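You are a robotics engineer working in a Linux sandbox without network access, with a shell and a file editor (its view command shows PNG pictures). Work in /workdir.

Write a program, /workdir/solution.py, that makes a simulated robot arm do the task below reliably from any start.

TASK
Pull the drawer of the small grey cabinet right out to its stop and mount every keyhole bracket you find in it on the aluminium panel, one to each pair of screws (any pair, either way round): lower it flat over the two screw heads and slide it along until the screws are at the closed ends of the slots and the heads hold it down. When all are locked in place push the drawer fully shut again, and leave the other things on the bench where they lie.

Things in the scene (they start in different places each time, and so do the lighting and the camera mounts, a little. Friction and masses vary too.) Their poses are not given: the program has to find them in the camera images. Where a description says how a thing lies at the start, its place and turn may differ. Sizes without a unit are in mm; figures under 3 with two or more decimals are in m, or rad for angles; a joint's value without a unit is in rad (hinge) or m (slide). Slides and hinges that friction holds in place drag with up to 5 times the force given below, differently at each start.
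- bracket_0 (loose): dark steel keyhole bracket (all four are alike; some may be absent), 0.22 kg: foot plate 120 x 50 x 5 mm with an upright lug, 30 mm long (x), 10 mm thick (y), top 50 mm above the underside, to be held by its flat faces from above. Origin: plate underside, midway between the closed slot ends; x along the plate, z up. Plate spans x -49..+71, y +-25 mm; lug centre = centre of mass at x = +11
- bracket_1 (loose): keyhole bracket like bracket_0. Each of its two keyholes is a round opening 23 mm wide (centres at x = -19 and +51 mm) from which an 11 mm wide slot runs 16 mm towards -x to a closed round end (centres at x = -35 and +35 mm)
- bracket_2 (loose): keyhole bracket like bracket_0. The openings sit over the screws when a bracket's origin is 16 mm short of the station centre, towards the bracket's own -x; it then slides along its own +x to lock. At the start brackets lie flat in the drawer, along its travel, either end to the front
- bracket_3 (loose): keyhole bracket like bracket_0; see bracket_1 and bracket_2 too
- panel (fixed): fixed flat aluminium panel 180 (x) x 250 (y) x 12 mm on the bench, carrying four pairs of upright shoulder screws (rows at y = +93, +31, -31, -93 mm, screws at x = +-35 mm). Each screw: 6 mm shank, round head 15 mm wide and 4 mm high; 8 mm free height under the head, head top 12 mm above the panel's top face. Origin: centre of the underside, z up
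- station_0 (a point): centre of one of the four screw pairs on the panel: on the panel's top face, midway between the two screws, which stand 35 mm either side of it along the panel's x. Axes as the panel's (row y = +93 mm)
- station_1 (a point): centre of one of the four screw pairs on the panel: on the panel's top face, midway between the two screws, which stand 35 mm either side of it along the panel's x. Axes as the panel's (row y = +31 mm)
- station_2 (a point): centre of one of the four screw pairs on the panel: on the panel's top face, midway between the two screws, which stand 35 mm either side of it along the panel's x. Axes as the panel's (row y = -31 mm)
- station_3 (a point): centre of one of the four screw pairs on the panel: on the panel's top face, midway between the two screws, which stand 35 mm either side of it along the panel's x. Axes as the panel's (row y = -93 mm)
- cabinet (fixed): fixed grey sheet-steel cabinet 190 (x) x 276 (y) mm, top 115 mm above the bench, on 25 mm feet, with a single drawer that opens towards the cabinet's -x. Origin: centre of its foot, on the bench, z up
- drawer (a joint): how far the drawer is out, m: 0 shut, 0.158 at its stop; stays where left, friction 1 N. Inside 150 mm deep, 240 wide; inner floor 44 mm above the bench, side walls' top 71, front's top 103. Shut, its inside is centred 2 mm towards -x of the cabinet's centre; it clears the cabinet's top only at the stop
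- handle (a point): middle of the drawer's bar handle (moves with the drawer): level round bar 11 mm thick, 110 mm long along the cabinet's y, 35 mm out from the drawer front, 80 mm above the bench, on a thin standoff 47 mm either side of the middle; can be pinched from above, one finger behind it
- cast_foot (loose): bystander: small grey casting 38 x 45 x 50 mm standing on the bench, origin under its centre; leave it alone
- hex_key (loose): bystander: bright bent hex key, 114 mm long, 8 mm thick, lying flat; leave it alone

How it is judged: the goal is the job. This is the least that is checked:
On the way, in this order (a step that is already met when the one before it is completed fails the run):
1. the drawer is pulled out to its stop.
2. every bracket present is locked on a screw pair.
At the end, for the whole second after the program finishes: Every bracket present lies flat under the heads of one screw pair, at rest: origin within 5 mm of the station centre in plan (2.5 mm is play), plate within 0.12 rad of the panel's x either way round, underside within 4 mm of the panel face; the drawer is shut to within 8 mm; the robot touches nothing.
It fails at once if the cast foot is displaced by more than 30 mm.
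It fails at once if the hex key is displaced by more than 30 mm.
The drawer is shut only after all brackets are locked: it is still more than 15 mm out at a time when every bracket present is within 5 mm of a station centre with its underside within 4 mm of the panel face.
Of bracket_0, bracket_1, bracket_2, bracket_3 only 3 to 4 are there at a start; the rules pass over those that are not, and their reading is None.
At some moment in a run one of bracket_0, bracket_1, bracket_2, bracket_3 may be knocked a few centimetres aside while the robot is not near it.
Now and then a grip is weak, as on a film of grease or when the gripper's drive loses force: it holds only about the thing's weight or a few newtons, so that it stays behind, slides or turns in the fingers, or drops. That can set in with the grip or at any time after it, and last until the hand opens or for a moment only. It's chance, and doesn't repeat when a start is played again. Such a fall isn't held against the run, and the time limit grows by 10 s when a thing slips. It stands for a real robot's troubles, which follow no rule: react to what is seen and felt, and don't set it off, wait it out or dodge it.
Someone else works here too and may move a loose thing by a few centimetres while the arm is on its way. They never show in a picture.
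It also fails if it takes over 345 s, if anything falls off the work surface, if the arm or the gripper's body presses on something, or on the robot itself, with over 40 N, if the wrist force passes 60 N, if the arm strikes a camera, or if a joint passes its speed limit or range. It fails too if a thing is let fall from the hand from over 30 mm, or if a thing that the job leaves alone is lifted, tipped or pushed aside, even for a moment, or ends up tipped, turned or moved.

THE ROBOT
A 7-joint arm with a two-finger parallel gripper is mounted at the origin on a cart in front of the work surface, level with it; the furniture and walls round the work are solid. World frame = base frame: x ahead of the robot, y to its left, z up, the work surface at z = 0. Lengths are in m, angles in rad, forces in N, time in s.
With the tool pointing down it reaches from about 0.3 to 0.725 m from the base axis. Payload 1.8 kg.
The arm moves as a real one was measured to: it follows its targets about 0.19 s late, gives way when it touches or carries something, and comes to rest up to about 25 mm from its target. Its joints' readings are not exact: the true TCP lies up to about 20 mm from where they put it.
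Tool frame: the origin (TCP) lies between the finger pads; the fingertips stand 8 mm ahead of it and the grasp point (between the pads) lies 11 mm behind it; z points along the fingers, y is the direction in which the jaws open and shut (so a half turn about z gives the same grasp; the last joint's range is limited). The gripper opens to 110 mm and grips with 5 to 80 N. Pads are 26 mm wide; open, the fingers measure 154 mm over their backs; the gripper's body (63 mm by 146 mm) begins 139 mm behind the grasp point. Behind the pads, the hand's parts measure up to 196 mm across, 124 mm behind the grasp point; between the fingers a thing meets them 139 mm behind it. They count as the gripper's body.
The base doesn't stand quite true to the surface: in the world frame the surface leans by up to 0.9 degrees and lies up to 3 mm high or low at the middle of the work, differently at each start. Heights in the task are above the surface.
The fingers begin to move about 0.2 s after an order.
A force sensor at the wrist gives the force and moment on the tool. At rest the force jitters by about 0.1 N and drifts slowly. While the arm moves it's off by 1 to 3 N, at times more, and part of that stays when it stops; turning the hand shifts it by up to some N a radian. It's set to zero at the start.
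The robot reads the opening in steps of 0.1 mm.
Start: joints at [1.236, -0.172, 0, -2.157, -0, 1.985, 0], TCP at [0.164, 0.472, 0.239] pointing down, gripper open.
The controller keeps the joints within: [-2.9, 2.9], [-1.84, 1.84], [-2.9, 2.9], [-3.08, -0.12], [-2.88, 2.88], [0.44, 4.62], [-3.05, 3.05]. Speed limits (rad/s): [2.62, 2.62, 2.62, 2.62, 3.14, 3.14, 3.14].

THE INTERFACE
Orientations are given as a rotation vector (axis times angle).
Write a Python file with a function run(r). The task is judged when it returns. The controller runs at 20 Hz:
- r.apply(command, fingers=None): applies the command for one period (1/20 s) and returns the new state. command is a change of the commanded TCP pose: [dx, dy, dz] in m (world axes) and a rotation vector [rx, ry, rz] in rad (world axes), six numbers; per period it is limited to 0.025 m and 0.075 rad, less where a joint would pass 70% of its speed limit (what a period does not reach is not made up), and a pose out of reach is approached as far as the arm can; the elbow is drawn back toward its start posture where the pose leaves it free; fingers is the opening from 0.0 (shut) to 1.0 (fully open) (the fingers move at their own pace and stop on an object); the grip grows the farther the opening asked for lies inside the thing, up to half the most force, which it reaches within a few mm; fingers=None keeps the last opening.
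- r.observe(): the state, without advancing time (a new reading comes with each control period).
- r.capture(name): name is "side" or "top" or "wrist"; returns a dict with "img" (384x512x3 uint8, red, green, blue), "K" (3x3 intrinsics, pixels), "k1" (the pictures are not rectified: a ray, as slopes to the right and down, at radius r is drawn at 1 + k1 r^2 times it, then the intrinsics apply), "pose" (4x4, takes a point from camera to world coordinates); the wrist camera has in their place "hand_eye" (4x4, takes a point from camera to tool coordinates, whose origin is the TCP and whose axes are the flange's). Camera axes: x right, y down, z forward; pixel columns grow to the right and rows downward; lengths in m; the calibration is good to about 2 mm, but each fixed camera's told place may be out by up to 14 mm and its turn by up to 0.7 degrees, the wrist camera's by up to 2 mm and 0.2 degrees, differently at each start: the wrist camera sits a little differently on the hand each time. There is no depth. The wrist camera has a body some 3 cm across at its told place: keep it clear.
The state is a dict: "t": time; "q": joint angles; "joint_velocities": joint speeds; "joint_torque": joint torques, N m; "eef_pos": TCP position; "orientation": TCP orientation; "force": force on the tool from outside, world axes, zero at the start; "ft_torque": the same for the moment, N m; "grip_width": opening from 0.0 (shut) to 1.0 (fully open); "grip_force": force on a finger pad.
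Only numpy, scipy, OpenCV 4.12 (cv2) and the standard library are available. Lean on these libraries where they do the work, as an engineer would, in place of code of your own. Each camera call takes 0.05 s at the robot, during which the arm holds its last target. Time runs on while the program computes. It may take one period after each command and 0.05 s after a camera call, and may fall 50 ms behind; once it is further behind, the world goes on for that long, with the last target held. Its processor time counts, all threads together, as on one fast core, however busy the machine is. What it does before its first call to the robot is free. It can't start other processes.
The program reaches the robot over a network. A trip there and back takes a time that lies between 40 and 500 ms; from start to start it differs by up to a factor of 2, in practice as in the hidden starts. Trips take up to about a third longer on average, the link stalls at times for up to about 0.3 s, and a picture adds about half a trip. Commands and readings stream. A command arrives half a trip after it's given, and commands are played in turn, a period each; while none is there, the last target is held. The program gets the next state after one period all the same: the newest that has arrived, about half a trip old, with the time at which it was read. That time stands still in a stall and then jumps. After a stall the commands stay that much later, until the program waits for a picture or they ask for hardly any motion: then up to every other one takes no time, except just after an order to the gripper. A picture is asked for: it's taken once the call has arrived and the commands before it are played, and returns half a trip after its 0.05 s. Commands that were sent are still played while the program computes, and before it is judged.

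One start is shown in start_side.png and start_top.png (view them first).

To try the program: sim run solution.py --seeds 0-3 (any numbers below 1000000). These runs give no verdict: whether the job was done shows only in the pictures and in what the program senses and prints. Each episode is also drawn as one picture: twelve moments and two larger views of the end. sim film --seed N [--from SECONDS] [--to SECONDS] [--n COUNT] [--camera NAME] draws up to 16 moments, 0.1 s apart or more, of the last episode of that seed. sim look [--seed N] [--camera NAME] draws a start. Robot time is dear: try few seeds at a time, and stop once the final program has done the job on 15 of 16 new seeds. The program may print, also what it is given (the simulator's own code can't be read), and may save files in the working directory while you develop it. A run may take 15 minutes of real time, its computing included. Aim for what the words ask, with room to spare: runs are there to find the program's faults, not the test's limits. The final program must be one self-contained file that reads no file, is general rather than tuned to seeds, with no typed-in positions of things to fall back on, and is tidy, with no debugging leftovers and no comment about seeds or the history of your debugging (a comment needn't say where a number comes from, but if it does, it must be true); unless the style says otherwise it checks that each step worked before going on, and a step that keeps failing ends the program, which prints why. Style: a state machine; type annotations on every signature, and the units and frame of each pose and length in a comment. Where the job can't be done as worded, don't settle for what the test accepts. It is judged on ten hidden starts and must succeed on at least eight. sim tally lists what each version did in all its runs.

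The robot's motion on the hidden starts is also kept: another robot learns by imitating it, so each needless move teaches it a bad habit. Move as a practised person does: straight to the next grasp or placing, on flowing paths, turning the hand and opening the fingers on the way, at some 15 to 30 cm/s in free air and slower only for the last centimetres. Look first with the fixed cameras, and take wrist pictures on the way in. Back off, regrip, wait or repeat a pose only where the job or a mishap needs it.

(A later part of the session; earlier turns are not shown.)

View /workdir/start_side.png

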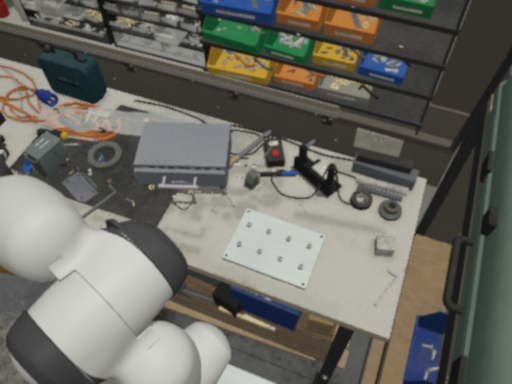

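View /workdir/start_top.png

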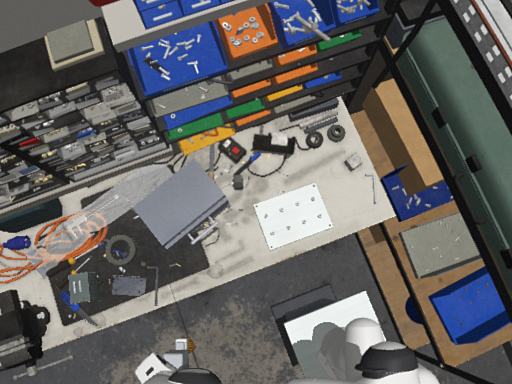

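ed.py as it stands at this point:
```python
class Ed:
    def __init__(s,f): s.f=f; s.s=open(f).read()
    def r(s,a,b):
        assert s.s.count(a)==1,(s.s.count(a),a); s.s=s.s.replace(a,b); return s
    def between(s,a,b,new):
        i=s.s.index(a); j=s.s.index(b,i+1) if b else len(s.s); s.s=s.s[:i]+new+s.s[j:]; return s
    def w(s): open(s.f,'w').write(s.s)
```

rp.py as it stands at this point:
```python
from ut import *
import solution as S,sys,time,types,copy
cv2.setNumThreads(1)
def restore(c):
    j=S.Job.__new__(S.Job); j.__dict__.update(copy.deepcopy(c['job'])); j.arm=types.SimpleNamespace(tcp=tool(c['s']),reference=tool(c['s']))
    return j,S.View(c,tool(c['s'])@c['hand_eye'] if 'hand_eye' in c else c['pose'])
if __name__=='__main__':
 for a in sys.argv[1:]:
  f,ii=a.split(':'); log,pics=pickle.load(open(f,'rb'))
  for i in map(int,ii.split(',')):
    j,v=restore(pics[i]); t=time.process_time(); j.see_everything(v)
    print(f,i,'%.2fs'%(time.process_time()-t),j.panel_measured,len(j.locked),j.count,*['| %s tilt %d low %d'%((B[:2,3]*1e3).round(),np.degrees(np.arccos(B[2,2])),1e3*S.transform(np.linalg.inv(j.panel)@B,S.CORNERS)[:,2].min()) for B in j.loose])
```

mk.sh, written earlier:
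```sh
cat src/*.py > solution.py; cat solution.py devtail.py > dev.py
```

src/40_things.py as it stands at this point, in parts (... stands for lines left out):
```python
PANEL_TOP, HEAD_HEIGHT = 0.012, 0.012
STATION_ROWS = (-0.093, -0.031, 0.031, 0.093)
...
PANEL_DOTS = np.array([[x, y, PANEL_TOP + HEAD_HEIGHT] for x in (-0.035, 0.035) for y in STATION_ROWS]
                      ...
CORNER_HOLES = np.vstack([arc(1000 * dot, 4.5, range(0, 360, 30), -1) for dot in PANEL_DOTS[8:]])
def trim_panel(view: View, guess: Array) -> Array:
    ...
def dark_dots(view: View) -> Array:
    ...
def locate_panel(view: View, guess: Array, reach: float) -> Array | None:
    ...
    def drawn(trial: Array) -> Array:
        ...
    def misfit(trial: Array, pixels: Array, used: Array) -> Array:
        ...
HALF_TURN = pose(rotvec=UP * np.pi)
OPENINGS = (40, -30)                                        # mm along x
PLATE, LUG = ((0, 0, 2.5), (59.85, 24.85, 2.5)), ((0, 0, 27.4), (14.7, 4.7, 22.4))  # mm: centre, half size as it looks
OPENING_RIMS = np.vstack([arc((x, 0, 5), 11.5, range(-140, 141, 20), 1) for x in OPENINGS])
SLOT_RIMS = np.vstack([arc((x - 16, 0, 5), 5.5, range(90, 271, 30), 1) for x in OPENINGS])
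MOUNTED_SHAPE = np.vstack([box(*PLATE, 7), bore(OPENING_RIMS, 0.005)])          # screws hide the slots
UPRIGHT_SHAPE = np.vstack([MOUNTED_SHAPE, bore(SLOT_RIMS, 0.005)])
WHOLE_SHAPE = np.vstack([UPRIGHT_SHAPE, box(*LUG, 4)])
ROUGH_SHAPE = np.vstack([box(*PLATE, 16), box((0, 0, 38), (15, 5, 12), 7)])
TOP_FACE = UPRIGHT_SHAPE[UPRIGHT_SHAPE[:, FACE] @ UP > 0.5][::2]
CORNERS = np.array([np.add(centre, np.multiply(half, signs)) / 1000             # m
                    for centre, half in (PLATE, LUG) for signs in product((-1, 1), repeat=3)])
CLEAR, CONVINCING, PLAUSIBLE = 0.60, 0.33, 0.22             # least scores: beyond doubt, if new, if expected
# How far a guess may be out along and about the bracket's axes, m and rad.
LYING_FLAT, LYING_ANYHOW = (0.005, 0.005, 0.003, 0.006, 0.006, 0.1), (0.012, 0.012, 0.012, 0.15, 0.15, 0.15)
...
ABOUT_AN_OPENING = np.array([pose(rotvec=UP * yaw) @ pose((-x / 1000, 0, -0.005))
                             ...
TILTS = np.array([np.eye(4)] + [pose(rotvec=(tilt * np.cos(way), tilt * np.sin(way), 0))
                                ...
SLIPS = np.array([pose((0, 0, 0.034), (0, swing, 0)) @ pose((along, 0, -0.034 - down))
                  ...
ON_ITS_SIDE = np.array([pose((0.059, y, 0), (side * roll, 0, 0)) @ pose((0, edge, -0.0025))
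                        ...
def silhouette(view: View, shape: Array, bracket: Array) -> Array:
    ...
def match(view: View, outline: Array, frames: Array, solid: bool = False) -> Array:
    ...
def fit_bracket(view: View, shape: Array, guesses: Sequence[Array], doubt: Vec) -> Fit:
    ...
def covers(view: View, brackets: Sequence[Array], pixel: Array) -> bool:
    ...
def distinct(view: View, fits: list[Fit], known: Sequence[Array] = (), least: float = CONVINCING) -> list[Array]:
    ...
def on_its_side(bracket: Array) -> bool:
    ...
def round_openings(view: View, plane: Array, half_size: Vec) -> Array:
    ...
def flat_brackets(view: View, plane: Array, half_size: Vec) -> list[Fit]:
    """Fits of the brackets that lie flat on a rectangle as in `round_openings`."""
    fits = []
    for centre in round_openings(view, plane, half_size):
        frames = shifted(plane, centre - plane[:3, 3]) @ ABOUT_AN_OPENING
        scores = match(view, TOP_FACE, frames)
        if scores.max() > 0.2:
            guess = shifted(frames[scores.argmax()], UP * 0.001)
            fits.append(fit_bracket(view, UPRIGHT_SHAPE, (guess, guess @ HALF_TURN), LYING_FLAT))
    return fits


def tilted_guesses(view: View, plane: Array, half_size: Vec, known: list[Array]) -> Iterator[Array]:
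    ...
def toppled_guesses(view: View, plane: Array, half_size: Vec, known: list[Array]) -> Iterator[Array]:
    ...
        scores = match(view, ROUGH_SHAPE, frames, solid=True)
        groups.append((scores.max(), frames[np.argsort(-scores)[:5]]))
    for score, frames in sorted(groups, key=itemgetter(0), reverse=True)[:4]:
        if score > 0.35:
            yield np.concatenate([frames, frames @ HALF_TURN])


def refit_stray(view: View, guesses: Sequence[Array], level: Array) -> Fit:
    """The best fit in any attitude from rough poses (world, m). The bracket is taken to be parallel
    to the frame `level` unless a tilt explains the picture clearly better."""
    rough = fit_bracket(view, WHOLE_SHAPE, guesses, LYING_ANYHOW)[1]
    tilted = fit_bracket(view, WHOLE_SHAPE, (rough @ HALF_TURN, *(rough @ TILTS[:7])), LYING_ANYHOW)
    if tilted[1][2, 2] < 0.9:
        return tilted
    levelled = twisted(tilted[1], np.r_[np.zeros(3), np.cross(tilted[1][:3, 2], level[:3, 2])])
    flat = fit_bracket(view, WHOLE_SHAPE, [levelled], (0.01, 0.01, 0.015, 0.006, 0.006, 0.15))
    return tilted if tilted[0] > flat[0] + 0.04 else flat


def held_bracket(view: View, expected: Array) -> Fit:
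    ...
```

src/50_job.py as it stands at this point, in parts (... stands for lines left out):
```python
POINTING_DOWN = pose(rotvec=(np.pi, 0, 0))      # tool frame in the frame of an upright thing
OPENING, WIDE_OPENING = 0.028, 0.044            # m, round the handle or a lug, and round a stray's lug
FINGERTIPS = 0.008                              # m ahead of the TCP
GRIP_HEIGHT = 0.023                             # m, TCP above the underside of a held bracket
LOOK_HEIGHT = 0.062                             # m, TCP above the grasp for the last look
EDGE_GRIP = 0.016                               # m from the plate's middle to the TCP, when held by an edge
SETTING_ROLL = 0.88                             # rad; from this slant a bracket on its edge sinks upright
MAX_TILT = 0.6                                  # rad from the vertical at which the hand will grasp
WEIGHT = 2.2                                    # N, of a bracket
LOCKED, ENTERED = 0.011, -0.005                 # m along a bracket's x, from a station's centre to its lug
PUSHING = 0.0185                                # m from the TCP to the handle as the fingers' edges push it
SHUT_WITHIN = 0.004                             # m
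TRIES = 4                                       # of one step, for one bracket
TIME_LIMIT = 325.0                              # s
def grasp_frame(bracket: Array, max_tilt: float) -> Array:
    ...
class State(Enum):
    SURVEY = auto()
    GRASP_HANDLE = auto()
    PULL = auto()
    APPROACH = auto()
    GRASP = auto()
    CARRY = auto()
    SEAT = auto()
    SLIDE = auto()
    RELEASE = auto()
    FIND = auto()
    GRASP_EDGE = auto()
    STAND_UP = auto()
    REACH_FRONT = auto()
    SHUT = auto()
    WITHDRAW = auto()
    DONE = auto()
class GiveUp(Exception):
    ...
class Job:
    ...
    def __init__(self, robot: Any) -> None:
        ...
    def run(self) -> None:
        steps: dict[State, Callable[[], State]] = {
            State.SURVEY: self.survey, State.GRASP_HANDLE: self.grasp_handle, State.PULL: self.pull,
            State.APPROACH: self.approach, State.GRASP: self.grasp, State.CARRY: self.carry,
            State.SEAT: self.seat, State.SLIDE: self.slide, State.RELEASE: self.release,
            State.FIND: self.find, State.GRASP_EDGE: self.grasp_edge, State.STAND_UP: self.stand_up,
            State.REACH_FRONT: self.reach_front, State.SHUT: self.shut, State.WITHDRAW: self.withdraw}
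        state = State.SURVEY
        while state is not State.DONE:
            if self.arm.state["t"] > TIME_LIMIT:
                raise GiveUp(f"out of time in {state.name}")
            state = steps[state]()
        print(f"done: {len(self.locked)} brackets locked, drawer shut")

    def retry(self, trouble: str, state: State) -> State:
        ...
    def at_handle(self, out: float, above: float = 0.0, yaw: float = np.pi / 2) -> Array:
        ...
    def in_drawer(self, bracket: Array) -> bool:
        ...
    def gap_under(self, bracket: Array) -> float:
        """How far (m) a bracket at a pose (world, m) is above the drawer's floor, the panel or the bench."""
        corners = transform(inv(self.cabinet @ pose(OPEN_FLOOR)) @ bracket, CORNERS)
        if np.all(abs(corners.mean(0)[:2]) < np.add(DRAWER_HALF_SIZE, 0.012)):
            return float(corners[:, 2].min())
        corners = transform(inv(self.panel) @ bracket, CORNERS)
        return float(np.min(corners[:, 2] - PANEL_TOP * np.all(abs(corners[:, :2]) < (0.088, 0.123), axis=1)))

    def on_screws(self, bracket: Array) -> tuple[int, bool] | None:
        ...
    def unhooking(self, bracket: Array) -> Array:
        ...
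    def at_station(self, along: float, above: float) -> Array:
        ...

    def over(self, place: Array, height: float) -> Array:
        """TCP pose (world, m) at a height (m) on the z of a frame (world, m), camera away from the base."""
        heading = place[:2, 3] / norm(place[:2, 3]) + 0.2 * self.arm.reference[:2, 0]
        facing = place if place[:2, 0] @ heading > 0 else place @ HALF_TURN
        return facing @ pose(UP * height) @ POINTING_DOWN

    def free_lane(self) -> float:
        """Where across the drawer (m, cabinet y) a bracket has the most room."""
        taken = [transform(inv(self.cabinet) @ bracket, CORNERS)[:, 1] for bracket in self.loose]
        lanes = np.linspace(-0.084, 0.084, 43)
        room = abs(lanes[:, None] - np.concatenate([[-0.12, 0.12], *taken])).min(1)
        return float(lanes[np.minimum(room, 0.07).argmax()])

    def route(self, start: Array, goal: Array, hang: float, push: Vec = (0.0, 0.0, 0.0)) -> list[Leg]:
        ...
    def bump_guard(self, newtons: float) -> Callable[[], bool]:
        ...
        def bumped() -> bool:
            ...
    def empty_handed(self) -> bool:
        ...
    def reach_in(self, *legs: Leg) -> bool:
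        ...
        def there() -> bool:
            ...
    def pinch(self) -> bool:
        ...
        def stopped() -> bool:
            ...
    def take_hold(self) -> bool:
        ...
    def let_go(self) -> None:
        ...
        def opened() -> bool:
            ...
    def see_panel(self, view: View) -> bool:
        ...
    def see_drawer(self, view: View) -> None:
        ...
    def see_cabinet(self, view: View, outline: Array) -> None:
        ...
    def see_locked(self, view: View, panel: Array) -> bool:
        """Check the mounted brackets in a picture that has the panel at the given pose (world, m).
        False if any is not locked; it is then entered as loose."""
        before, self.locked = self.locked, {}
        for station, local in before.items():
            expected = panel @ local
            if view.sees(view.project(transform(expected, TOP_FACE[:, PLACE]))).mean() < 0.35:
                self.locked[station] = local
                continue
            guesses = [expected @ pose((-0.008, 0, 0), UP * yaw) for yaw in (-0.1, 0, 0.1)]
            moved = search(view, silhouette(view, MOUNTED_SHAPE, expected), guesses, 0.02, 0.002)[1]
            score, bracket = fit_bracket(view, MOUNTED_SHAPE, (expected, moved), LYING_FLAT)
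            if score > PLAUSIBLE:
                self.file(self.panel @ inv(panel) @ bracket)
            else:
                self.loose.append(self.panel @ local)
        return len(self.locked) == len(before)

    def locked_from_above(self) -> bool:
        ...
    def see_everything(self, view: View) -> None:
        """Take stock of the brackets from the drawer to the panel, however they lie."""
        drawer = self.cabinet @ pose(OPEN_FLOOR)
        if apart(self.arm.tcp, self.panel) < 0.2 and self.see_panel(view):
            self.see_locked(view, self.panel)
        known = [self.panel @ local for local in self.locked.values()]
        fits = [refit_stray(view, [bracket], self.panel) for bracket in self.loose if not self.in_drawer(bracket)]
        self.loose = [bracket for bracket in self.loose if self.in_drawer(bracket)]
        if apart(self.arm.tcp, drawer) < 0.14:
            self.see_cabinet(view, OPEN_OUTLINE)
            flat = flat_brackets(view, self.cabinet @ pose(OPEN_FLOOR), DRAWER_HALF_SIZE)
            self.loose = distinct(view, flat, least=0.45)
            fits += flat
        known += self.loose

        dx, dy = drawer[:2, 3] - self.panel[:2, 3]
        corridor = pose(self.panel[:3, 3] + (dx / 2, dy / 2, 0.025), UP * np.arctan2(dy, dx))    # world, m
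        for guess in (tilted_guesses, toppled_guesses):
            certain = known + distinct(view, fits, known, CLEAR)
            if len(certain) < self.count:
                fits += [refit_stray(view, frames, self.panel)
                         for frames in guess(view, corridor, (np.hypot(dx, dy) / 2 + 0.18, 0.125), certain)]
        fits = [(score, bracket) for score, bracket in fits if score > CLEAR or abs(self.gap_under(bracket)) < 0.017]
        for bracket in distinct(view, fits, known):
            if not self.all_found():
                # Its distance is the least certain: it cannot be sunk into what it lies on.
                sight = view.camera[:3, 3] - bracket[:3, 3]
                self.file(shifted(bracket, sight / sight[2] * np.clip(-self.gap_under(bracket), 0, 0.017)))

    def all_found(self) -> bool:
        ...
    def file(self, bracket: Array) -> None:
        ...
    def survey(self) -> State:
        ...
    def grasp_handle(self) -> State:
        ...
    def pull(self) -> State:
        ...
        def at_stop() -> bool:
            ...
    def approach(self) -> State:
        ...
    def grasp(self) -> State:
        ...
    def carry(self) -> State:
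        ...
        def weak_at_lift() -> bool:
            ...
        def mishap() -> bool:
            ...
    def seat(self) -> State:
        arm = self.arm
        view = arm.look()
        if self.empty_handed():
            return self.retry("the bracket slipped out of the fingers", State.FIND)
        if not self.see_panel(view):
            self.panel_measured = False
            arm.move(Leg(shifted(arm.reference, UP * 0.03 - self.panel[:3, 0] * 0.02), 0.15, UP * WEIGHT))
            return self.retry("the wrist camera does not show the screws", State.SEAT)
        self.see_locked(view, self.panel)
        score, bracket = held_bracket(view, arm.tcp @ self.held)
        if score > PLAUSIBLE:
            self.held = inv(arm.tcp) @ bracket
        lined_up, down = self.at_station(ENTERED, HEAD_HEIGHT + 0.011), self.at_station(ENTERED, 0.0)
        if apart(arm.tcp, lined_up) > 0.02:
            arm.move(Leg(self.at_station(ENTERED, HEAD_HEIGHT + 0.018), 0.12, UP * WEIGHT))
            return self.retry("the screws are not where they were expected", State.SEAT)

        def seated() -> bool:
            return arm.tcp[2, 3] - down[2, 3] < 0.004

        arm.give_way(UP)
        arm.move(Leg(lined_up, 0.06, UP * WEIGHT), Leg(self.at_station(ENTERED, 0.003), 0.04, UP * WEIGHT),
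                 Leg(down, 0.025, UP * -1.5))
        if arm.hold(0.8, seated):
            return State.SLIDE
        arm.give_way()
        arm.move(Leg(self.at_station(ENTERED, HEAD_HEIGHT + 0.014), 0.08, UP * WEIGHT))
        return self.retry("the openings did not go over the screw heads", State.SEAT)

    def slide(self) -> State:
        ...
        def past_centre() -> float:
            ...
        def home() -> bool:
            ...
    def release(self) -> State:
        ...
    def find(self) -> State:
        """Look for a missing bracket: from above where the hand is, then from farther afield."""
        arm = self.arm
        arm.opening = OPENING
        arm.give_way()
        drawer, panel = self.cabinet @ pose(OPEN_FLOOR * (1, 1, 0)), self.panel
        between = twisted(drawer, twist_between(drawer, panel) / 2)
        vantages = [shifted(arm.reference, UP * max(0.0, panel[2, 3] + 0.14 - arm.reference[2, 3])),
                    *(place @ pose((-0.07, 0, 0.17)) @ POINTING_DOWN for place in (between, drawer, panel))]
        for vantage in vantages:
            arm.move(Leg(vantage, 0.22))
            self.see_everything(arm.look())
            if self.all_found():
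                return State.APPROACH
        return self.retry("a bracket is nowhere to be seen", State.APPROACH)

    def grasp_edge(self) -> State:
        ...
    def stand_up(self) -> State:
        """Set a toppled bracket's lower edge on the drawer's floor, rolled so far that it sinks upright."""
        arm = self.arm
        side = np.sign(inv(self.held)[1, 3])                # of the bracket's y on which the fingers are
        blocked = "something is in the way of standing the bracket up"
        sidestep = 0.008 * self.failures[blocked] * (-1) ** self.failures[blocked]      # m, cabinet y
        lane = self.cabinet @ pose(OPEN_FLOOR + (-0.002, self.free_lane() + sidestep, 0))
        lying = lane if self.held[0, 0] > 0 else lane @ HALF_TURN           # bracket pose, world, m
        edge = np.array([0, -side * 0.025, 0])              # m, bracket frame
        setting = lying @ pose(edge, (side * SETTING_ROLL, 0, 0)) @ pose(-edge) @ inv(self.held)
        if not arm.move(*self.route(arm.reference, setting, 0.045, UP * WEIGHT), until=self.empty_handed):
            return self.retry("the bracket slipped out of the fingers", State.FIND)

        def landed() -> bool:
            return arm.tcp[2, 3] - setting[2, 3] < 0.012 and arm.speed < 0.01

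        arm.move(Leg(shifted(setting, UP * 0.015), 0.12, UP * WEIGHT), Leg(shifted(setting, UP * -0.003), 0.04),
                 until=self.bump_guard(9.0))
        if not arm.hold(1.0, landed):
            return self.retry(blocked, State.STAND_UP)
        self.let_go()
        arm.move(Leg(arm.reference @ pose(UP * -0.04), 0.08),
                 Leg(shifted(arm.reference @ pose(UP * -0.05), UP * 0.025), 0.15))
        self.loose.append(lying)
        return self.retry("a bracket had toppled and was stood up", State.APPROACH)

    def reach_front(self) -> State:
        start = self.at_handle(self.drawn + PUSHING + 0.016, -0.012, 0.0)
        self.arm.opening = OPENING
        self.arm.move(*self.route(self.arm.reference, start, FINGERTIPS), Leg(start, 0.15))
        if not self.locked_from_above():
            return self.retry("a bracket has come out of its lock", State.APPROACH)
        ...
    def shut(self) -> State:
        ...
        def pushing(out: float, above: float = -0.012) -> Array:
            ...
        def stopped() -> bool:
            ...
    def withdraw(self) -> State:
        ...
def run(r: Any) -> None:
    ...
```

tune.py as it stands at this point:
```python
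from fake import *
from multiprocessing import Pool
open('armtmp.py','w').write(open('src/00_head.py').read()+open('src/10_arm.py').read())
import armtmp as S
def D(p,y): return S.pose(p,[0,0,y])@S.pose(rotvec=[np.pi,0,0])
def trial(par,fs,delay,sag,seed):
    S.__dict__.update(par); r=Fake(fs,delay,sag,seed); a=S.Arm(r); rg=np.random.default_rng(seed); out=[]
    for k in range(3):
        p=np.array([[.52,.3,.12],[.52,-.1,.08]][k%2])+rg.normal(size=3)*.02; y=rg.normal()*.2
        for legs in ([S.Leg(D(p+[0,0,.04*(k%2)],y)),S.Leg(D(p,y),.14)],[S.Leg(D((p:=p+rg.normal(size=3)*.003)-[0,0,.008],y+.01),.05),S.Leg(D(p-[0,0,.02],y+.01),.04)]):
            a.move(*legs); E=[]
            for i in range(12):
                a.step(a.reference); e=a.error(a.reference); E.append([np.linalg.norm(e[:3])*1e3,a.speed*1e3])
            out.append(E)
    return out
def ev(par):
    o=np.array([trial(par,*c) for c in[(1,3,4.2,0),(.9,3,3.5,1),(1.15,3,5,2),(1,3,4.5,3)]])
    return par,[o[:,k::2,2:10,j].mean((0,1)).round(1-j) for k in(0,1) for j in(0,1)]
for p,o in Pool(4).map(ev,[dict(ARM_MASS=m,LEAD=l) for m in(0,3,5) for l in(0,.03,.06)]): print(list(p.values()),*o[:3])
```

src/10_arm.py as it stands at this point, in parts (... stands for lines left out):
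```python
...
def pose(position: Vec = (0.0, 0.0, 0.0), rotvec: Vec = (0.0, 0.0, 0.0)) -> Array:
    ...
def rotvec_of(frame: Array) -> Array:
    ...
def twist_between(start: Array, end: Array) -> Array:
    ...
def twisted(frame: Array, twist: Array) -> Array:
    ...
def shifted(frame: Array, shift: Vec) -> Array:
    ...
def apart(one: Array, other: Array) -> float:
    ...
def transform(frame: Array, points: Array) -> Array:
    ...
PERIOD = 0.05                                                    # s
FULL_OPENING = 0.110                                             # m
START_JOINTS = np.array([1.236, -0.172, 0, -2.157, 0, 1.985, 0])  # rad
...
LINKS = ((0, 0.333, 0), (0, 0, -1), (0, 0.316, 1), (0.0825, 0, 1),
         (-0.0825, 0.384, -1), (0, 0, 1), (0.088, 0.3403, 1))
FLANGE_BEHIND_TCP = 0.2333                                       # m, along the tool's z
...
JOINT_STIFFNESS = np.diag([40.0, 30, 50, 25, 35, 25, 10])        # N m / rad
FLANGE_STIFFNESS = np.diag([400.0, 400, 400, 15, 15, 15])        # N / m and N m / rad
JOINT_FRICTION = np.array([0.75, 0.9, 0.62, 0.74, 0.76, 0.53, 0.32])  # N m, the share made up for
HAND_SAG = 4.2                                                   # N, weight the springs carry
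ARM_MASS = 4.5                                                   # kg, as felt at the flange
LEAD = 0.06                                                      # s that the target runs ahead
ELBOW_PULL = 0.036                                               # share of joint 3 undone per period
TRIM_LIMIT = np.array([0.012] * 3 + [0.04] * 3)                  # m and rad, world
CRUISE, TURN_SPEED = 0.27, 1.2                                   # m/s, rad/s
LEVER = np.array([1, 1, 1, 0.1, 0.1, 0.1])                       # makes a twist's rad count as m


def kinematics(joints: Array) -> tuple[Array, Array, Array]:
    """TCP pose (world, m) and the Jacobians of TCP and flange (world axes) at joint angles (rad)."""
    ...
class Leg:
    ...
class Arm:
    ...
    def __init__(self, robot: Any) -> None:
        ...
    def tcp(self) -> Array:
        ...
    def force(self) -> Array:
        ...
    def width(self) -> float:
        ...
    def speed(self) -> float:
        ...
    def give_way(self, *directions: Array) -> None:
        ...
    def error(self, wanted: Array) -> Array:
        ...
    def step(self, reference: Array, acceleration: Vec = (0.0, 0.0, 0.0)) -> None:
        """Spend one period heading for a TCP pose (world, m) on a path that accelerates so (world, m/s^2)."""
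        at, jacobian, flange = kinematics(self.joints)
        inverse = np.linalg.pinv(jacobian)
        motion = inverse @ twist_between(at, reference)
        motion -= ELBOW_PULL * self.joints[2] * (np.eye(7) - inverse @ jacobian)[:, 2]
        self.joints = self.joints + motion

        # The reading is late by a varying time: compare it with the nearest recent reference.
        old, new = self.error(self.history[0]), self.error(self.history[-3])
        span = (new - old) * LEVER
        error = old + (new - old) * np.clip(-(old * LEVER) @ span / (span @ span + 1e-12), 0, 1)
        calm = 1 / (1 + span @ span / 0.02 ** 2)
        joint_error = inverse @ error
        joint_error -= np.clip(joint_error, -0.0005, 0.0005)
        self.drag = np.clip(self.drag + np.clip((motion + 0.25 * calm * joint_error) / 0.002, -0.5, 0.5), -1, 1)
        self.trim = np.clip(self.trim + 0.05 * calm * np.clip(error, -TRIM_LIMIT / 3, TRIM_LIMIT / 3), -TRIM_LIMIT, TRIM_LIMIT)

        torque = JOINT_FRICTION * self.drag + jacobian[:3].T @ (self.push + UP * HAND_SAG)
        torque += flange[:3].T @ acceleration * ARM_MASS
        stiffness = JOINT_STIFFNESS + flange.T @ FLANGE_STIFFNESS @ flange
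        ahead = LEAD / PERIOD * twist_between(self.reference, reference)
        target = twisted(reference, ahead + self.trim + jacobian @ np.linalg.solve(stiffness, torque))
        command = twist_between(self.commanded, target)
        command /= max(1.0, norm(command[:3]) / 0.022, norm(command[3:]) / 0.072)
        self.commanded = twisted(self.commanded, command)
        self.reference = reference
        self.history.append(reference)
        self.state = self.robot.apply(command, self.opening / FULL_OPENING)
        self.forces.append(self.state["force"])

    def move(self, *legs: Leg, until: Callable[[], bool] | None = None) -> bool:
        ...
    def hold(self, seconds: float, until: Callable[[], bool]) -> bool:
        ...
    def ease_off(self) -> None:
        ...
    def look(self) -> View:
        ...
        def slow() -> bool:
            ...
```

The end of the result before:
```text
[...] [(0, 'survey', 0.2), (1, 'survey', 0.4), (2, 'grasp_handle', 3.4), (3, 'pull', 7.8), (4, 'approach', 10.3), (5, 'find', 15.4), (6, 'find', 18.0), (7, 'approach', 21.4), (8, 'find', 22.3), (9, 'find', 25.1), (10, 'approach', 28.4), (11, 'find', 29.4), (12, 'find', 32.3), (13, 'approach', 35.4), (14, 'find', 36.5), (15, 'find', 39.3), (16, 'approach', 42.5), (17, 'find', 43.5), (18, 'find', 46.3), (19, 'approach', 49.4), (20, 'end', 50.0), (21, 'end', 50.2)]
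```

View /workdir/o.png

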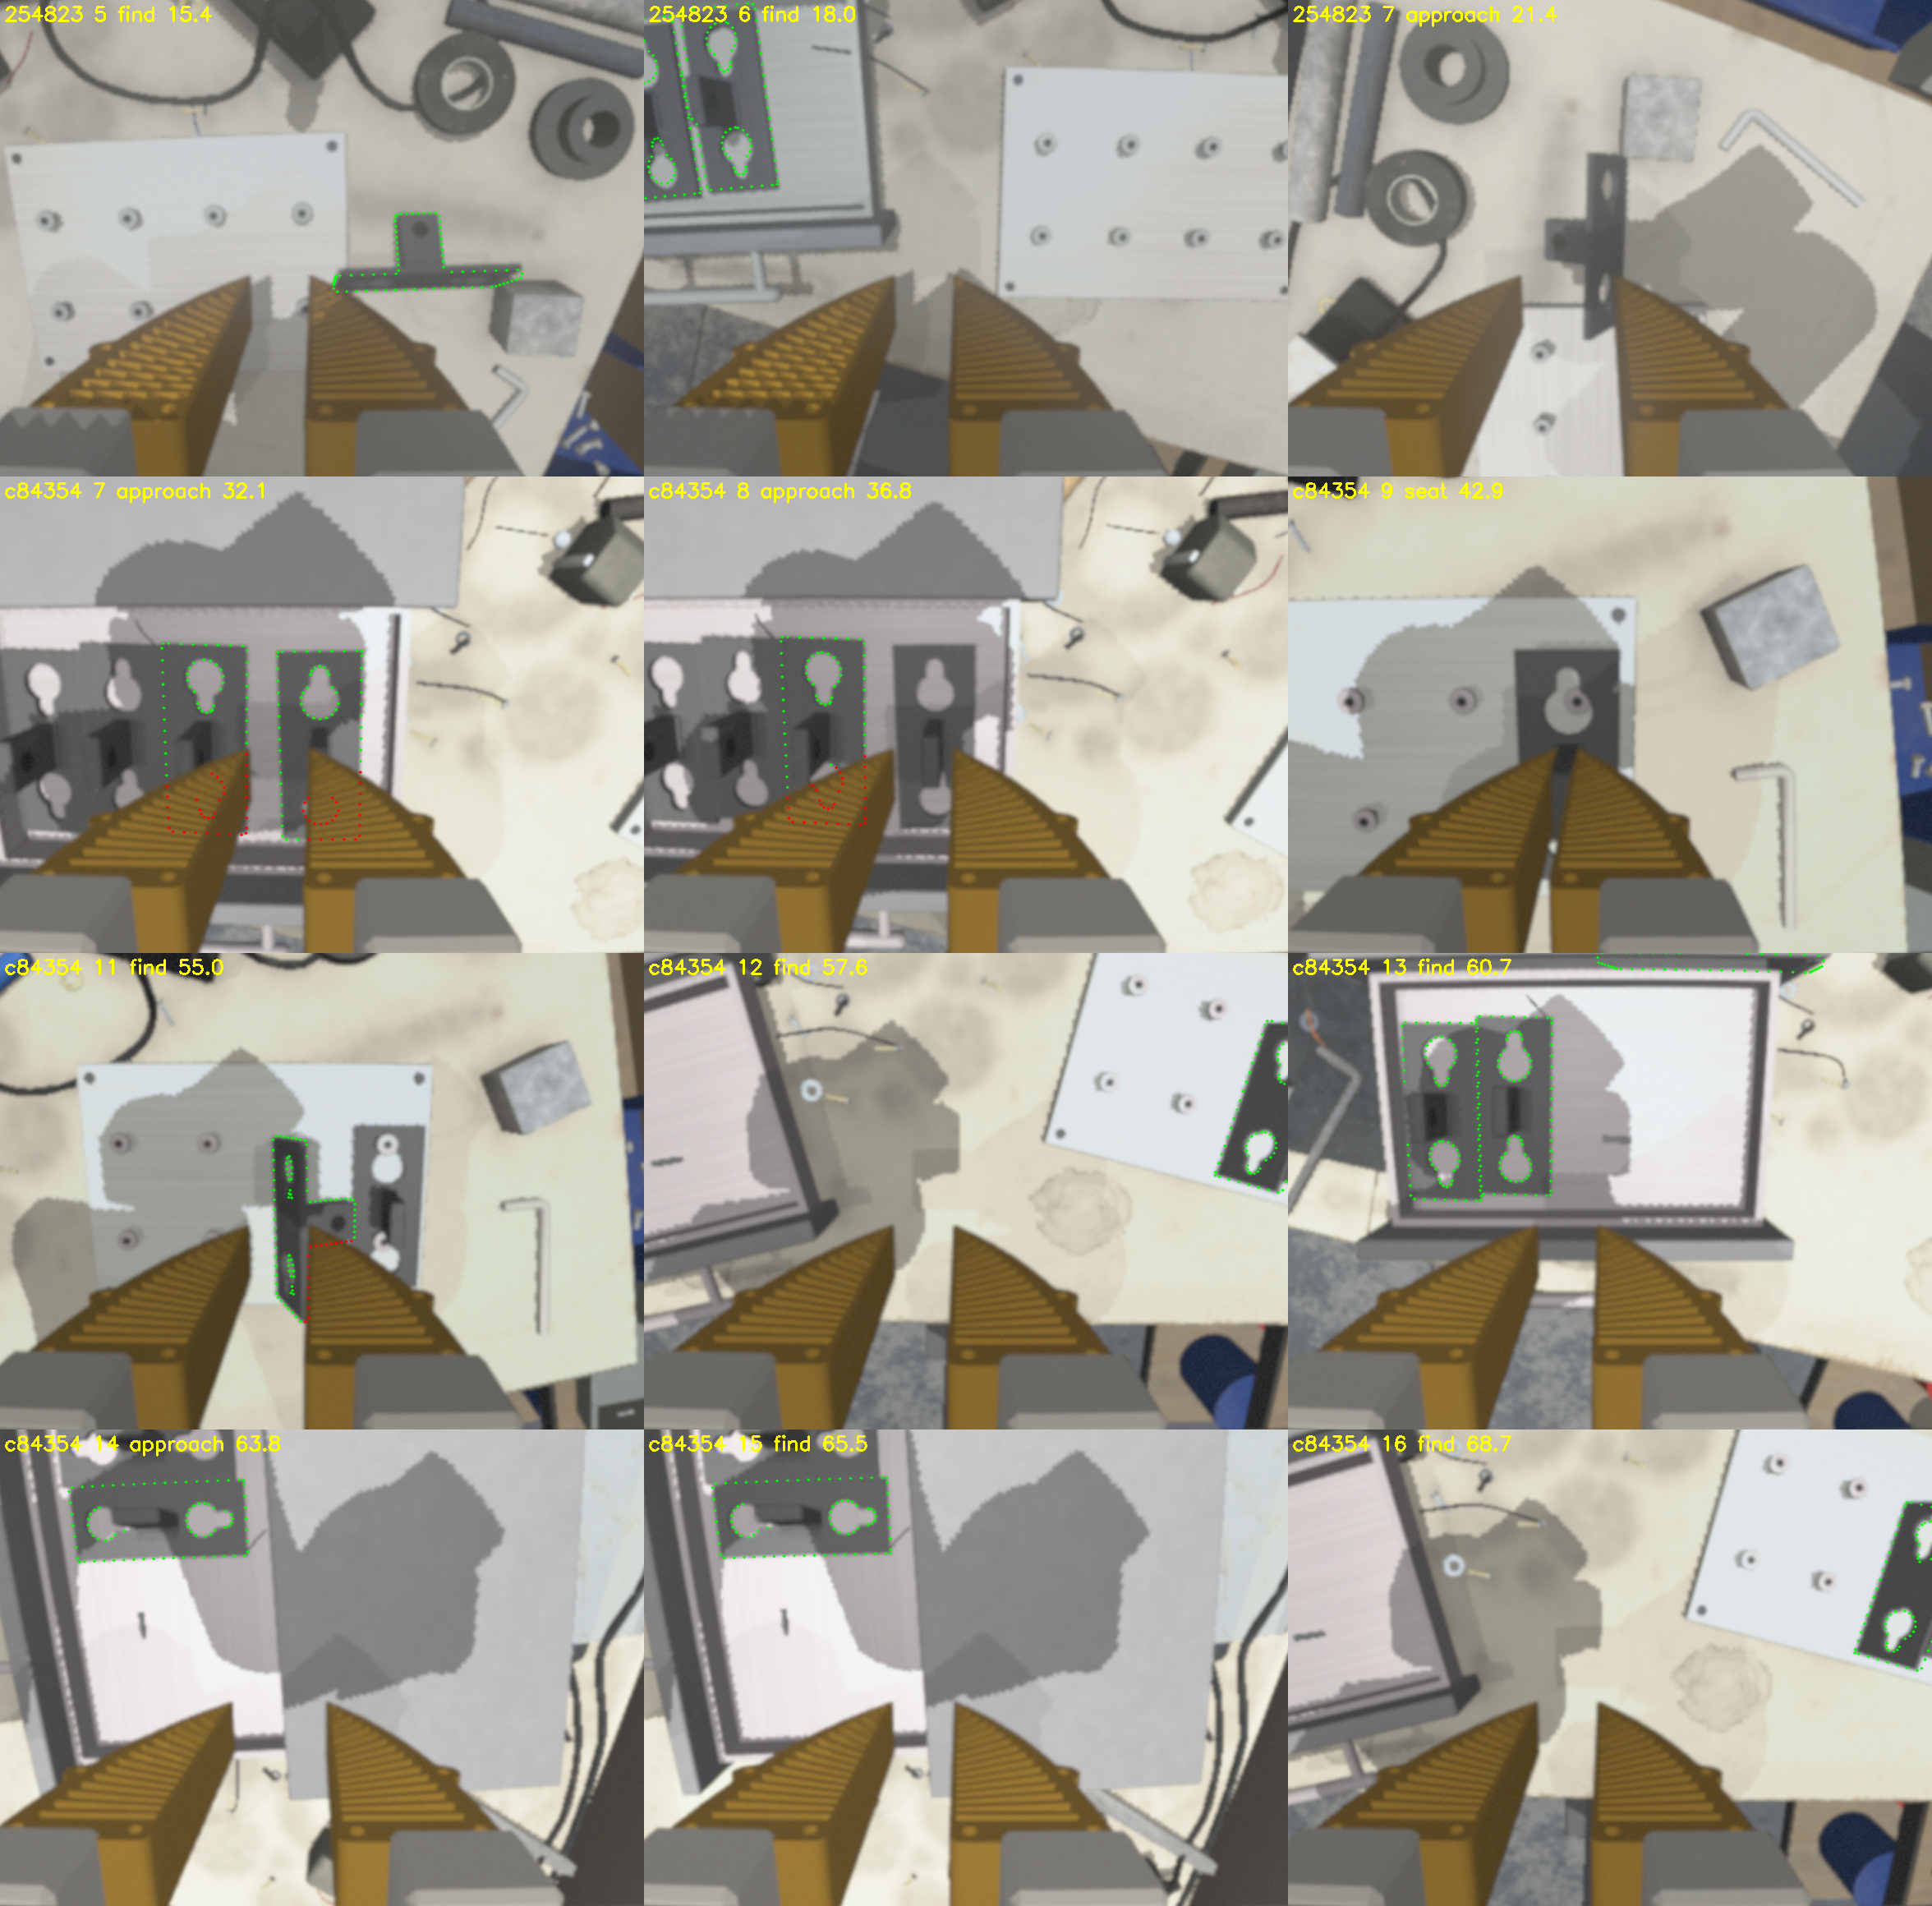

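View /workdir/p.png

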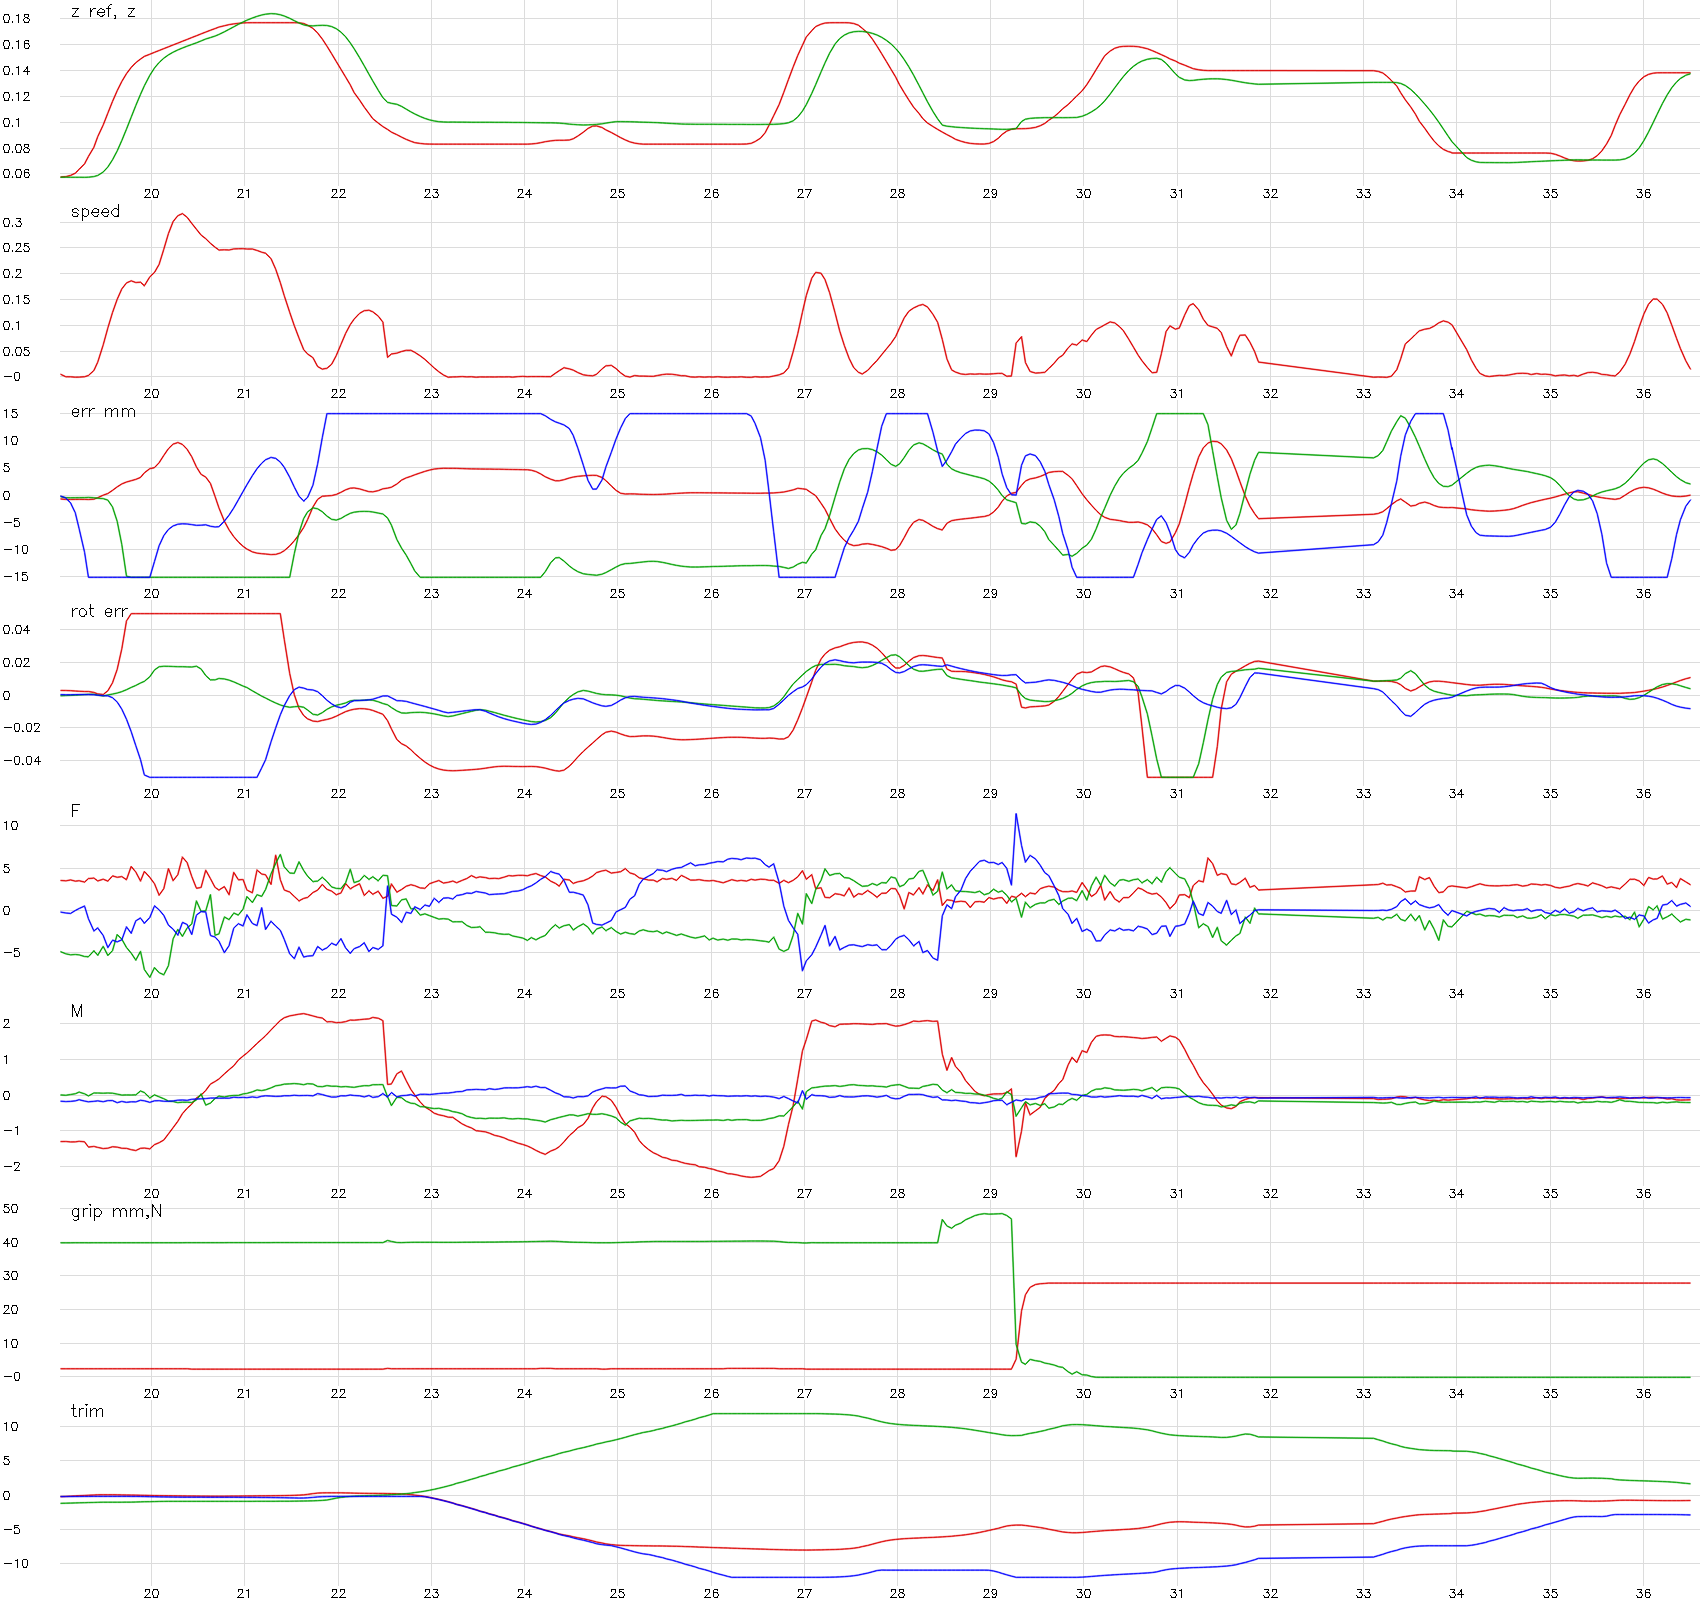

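```bash
cd /workdir; python3 - <<'E'
from ed import *
e=Ed('src/40_things.py')
e.r("WHOLE_SHAPE = ","CROWDED_SHAPE = UPRIGHT_SHAPE[abs(UPRIGHT_SHAPE[:, 1]) < 0.024]                 # neighbours hide the long edges\nWHOLE_SHAPE = ")
e.r("""            fits.append(fit_bracket(view, UPRIGHT_SHAPE, (guess, guess @ HALF_TURN), LYING_FLAT))
""","""            score, bracket = fit_bracket(view, UPRIGHT_SHAPE, (guess, guess @ HALF_TURN), LYING_FLAT)
            if score < CLEAR:
                score = max(score, 0.9 * fit_bracket(view, CROWDED_SHAPE, [bracket], LYING_FLAT)[0])
            fits.append((score, bracket))
""")
e.r("def refit_stray(",'''def nearby(view: View, shape: Array, bracket: Array) -> Array:
    """Rough pose (world, m) of a bracket that is within a few cm of the given one."""
    middle = pose(bracket[:3, 3])
    outline = silhouette(view, shape, bracket)
    for part in (PLACE, FACE, OUTWARD):
        outline[:, part] = outline[:, part] @ bracket[:3, :3].T
    guesses = [middle @ pose(rotvec=UP * yaw) for yaw in (-0.1, 0, 0.1)]
    return search(view, outline, guesses, 0.028, 0.002)[1] @ inv(middle) @ bracket


def refit_stray(''')
e.w()
e=Ed('src/50_job.py')
e.between("            guesses = [expected @ pose((-0.008","            if score > PLAUSIBLE",'''            score, bracket = fit_bracket(view, MOUNTED_SHAPE, [expected], LYING_FLAT)
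            if score < CLEAR:
                guesses = (expected, nearby(view, MOUNTED_SHAPE, expected))
                score, bracket = fit_bracket(view, MOUNTED_SHAPE, guesses, LYING_FLAT)
''')
e.r("fits = [refit_stray(view, [bracket], self.panel) for bracket in self.loose if not self.in_drawer(bracket)]","fits = [refit_stray(view, (bracket, nearby(view, WHOLE_SHAPE, bracket)), self.panel)\n                for bracket in self.loose if not self.in_drawer(bracket)]")
e.r("/ 2 + 0.18, 0.125)","/ 2 + 0.26, 0.135)").r("for bracket in distinct(view, fits, known):","for bracket in distinct(view, fits, known, 0.38):")
e.between('''        """How far (m) a bracket at''',"        corners = transform(inv(self.panel) @ bracket, CORNERS)",'''        """How far (m) a bracket at a pose (world, m) is above the cabinet, drawer, panel or bench."""
        x, y, z = transform(inv(self.cabinet) @ bracket, CORNERS).T
        if abs(y.mean()) < 0.138 and x.mean() > -0.101 - TRAVEL:
            beneath = np.select([x > -0.078, x < -0.09 - TRAVEL], [0.115, 0.103], OPEN_FLOOR[2])
            return float(np.min(z - beneath))
''')
e.r("            if self.all_found():\n                return State.APPROACH\n","            if self.all_found() or not all(map(self.in_drawer, self.loose)):\n                return State.APPROACH\n")
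e.between("    def free_lane","    def route",'''    def clear_place(self, lean: float) -> Array:
        """A pose (world, m) with room to stand a bracket up while the hand leans to its +y (1) or -y (-1)."""
        taken = [transform(inv(self.cabinet) @ bracket, CORNERS)[:, 1] for bracket in self.loose]
        lanes = np.linspace(-0.084, 0.084, 43)              # m, cabinet y
        room = np.minimum(abs(lanes[:, None] - np.concatenate([[-0.12, 0.12], *taken])).min(1), 0.07)
        if room.max() < 0.045 and not self.locked:          # a full drawer: between the empty panel's screws
            return self.panel @ pose((0, -lean * 0.052, PANEL_TOP))
        return self.cabinet @ pose(OPEN_FLOOR + (-0.002, lanes[room.argmax()], 0))

''')
e.between("        sidestep = ","        edge = np.array",'''        sidestep = 0.008 * self.failures[blocked] * (-1) ** self.failures[blocked]      # m across the plate
        lane = self.clear_place(side * np.sign(self.held[0, 0])) @ pose((0, sidestep, 0))
        lying = lane if self.held[0, 0] > 0 else lane @ HALF_TURN           # bracket pose, world, m
''')
e.r("< 0.012 and arm.speed < 0.01\n\n","< 0.014 and arm.speed < 0.01\n\n        arm.give_way(*np.eye(3))\n")
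e.r("            return self.retry(blocked","            arm.move(Leg(shifted(setting, UP * 0.06), 0.15, UP * WEIGHT))\n            return self.retry(blocked")
e.w()
Ed('src/10_arm.py').r("np.clip(error, -TRIM_LIMIT / 3, TRIM_LIMIT / 3)","np.clip(error, -TRIM_LIMIT, TRIM_LIMIT)").r("[0.012] * 3 + [0.04] * 3","[0.007] * 3 + [0.02] * 3").w()
E
sh mk.sh; OMP_NUM_THREADS=1 python3 rp.py keep/c254823.pkl:5,6,7 keep/c84354.pkl:7,8,11,12,13,14,16 keep/a164679.pkl:10,21
cat > stats.py <<'E'
from rp import *
# score margins over recorded pictures
D=[];L={'seat':[],'release':[],'reach_front':[],'shut':[]}
fb=S.fit_bracket
for f in sys.argv[1:]:
    log,pics=pickle.load(open(f,'rb'))
    for i,c in enumerate(pics):
        j,v=restore(c)
        if c['tag']=='pull' or c['tag']=='approach' and S.apart(j.arm.tcp,j.cabinet@S.pose(S.OPEN_FLOOR))<.11:
            if c['tag']!='pull': j.see_cabinet(v,S.OPEN_OUTLINE)
            F=S.flat_brackets(v,j.cabinet@S.pose(S.OPEN_FLOOR),S.DRAWER_HALF_SIZE); K=S.distinct(v,F,least=0)
            sc=[s for B in K for s,b in F if b is B]+[0]*5; n=pics[-1]['job']['count']-len(j.locked); D.append((round(sc[n-1],2),round(sc[n],2),f[-10:-4],i))
        if c['tag'] in('seat','release') or c['tag'] in L and c['name']=='top':
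            if c['name']!='top' and not j.see_panel(v): print('no panel',f,i)
            P=j.panel_from_top if c['name']=='top' else j.panel
            for k,l in j.locked.items():
                e=P@l; vis=v.sees(v.project(S.transform(e,S.TOP_FACE[:,:3]))).mean()
                L[c['tag']].append((round(fb(v,S.MOUNTED_SHAPE,(e,S.nearby(v,S.MOUNTED_SHAPE,e)),S.LYING_FLAT)[0],2),round(float(vis),2),f[-10:-4],i,k))
print(len(D),'weakest true',sorted(D)[:10]); print('strongest false',sorted(D,key=lambda d:-d[1])[:5])
for k in L: print(k,len(L[k]),sorted(L[k])[:5],np.median([l[0] for l in L[k]]),min(l[1] for l in L[k]))
E
OMP_NUM_THREADS=1 python3 stats.py data/run_*.pkl
```

```text
keep/c254823.pkl 5 0.55s True 0 4 | [546. 269.] tilt 1 low 53 | [522. 322.] tilt 1 low 53 | [ 618. -228.] tilt 119 low 0
keep/c254823.pkl 6 1.04s True 0 4 | [546. 269.] tilt 1 low 43 | [522. 322.] tilt 1 low 43 | [501. 365.] tilt 1 low 53 | [ 625. -222.] tilt 119 low 3
keep/c254823.pkl 7 0.37s True 0 4 | [546. 269.] tilt 1 low 43 | [522. 322.] tilt 1 low 43 | [501. 365.] tilt 1 low 53 | [ 617. -232.] tilt 120 low 0
keep/c84354.pkl 7 0.07s True 0 4 | [530. 334.] tilt 0 low 55 | [545. 265.] tilt 0 low 53 | [518. 383.] tilt 0 low 56 | [501. 431.] tilt 0 low 55
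keep/c84354.pkl 8 0.08s True 0 4 | [544. 264.] tilt 0 low 51 | [529. 333.] tilt 0 low 54 | [499. 430.] tilt 0 low 54 | [516. 382.] tilt 0 low 54
keep/c84354.pkl 11 0.58s True 1 4 | [ 559. -133.] tilt 113 low 11
keep/c84354.pkl 12 0.93s True 1 4 | [514. 379.] tilt 1 low 58 | [ 565. -126.] tilt 121 low 12
keep/c84354.pkl 13 1.22s True 1 4 | [503. 433.] tilt 0 low 58 | [520. 385.] tilt 0 low 57
keep/c84354.pkl 14 0.83s True 1 4 | [501. 428.] tilt 1 low 53 | [518. 381.] tilt 1 low 54
keep/c84354.pkl 16 1.09s True 1 4 | [518. 379.] tilt 1 low 53 | [ 562. -140.] tilt 19 low 12
keep/a164679.pkl 10 0.88s True 1 4 | [505. 435.] tilt 1 low 44 | [514. 377.] tilt 1 low 46
keep/a164679.pkl 21 1.24s True 2 4 | [525. 311.] tilt 115 low 52
67 weakest true [(0.07, 0, '164679', 11), (0.07, 0, '_84354', 14), (0.47, 0, '166551', 6), (0.47, 0, '166551', 8), (0.47, 0.19, '166551', 4), (0.5, 0, '166551', 3), (0.51, 0.14, '166551', 10), (0.51, 0.16, '166551', 12), (0.52, 0.08, '166551', 14), (0.62, 0, '451425', 3)]
strongest false [(0.66, 0.26, '_84354', 21), (0.77, 0.2, '130348', 10), (0.7, 0.2, '_84354', 8), (0.47, 0.19, '166551', 4), (0.79, 0.18, '143640', 9)]
seat 51 [(0.63, 0.89, '451425', 9, 1), (0.63, 1.0, '451425', 11, 1), (0.65, 0.78, '451425', 11, 2), (0.65, 0.89, '166551', 13, 1), (0.69, 0.78, '451425', 7, 0)] 0.85 0.65
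release 44 [(0.65, 0.65, '166551', 16, 3), (0.66, 0.63, '377601', 12, 3), (0.7, 0.48, '451425', 13, 0), (0.77, 0.65, '377601', 15, 3), (0.79, 0.63, '130348', 14, 3)] 0.855 0.39
reach_front 41 [(0.75, 1.0, '377601', 13, 3), (0.81, 1.0, '166551', 17, 0), (0.82, 1.0, '166551', 17, 2), (0.82, 1.0, '280197', 19, 0), (0.82, 1.0, '280197', 19, 3)] 0.84 1.0
shut 37 [(0.81, 1.0, '166551', 19, 0), (0.82, 1.0, '166551', 19, 2), (0.82, 1.0, '280197', 21, 0), (0.82, 1.0, '280197', 21, 1), (0.82, 1.0, '280197', 21, 3)] 0.84 1.0
```

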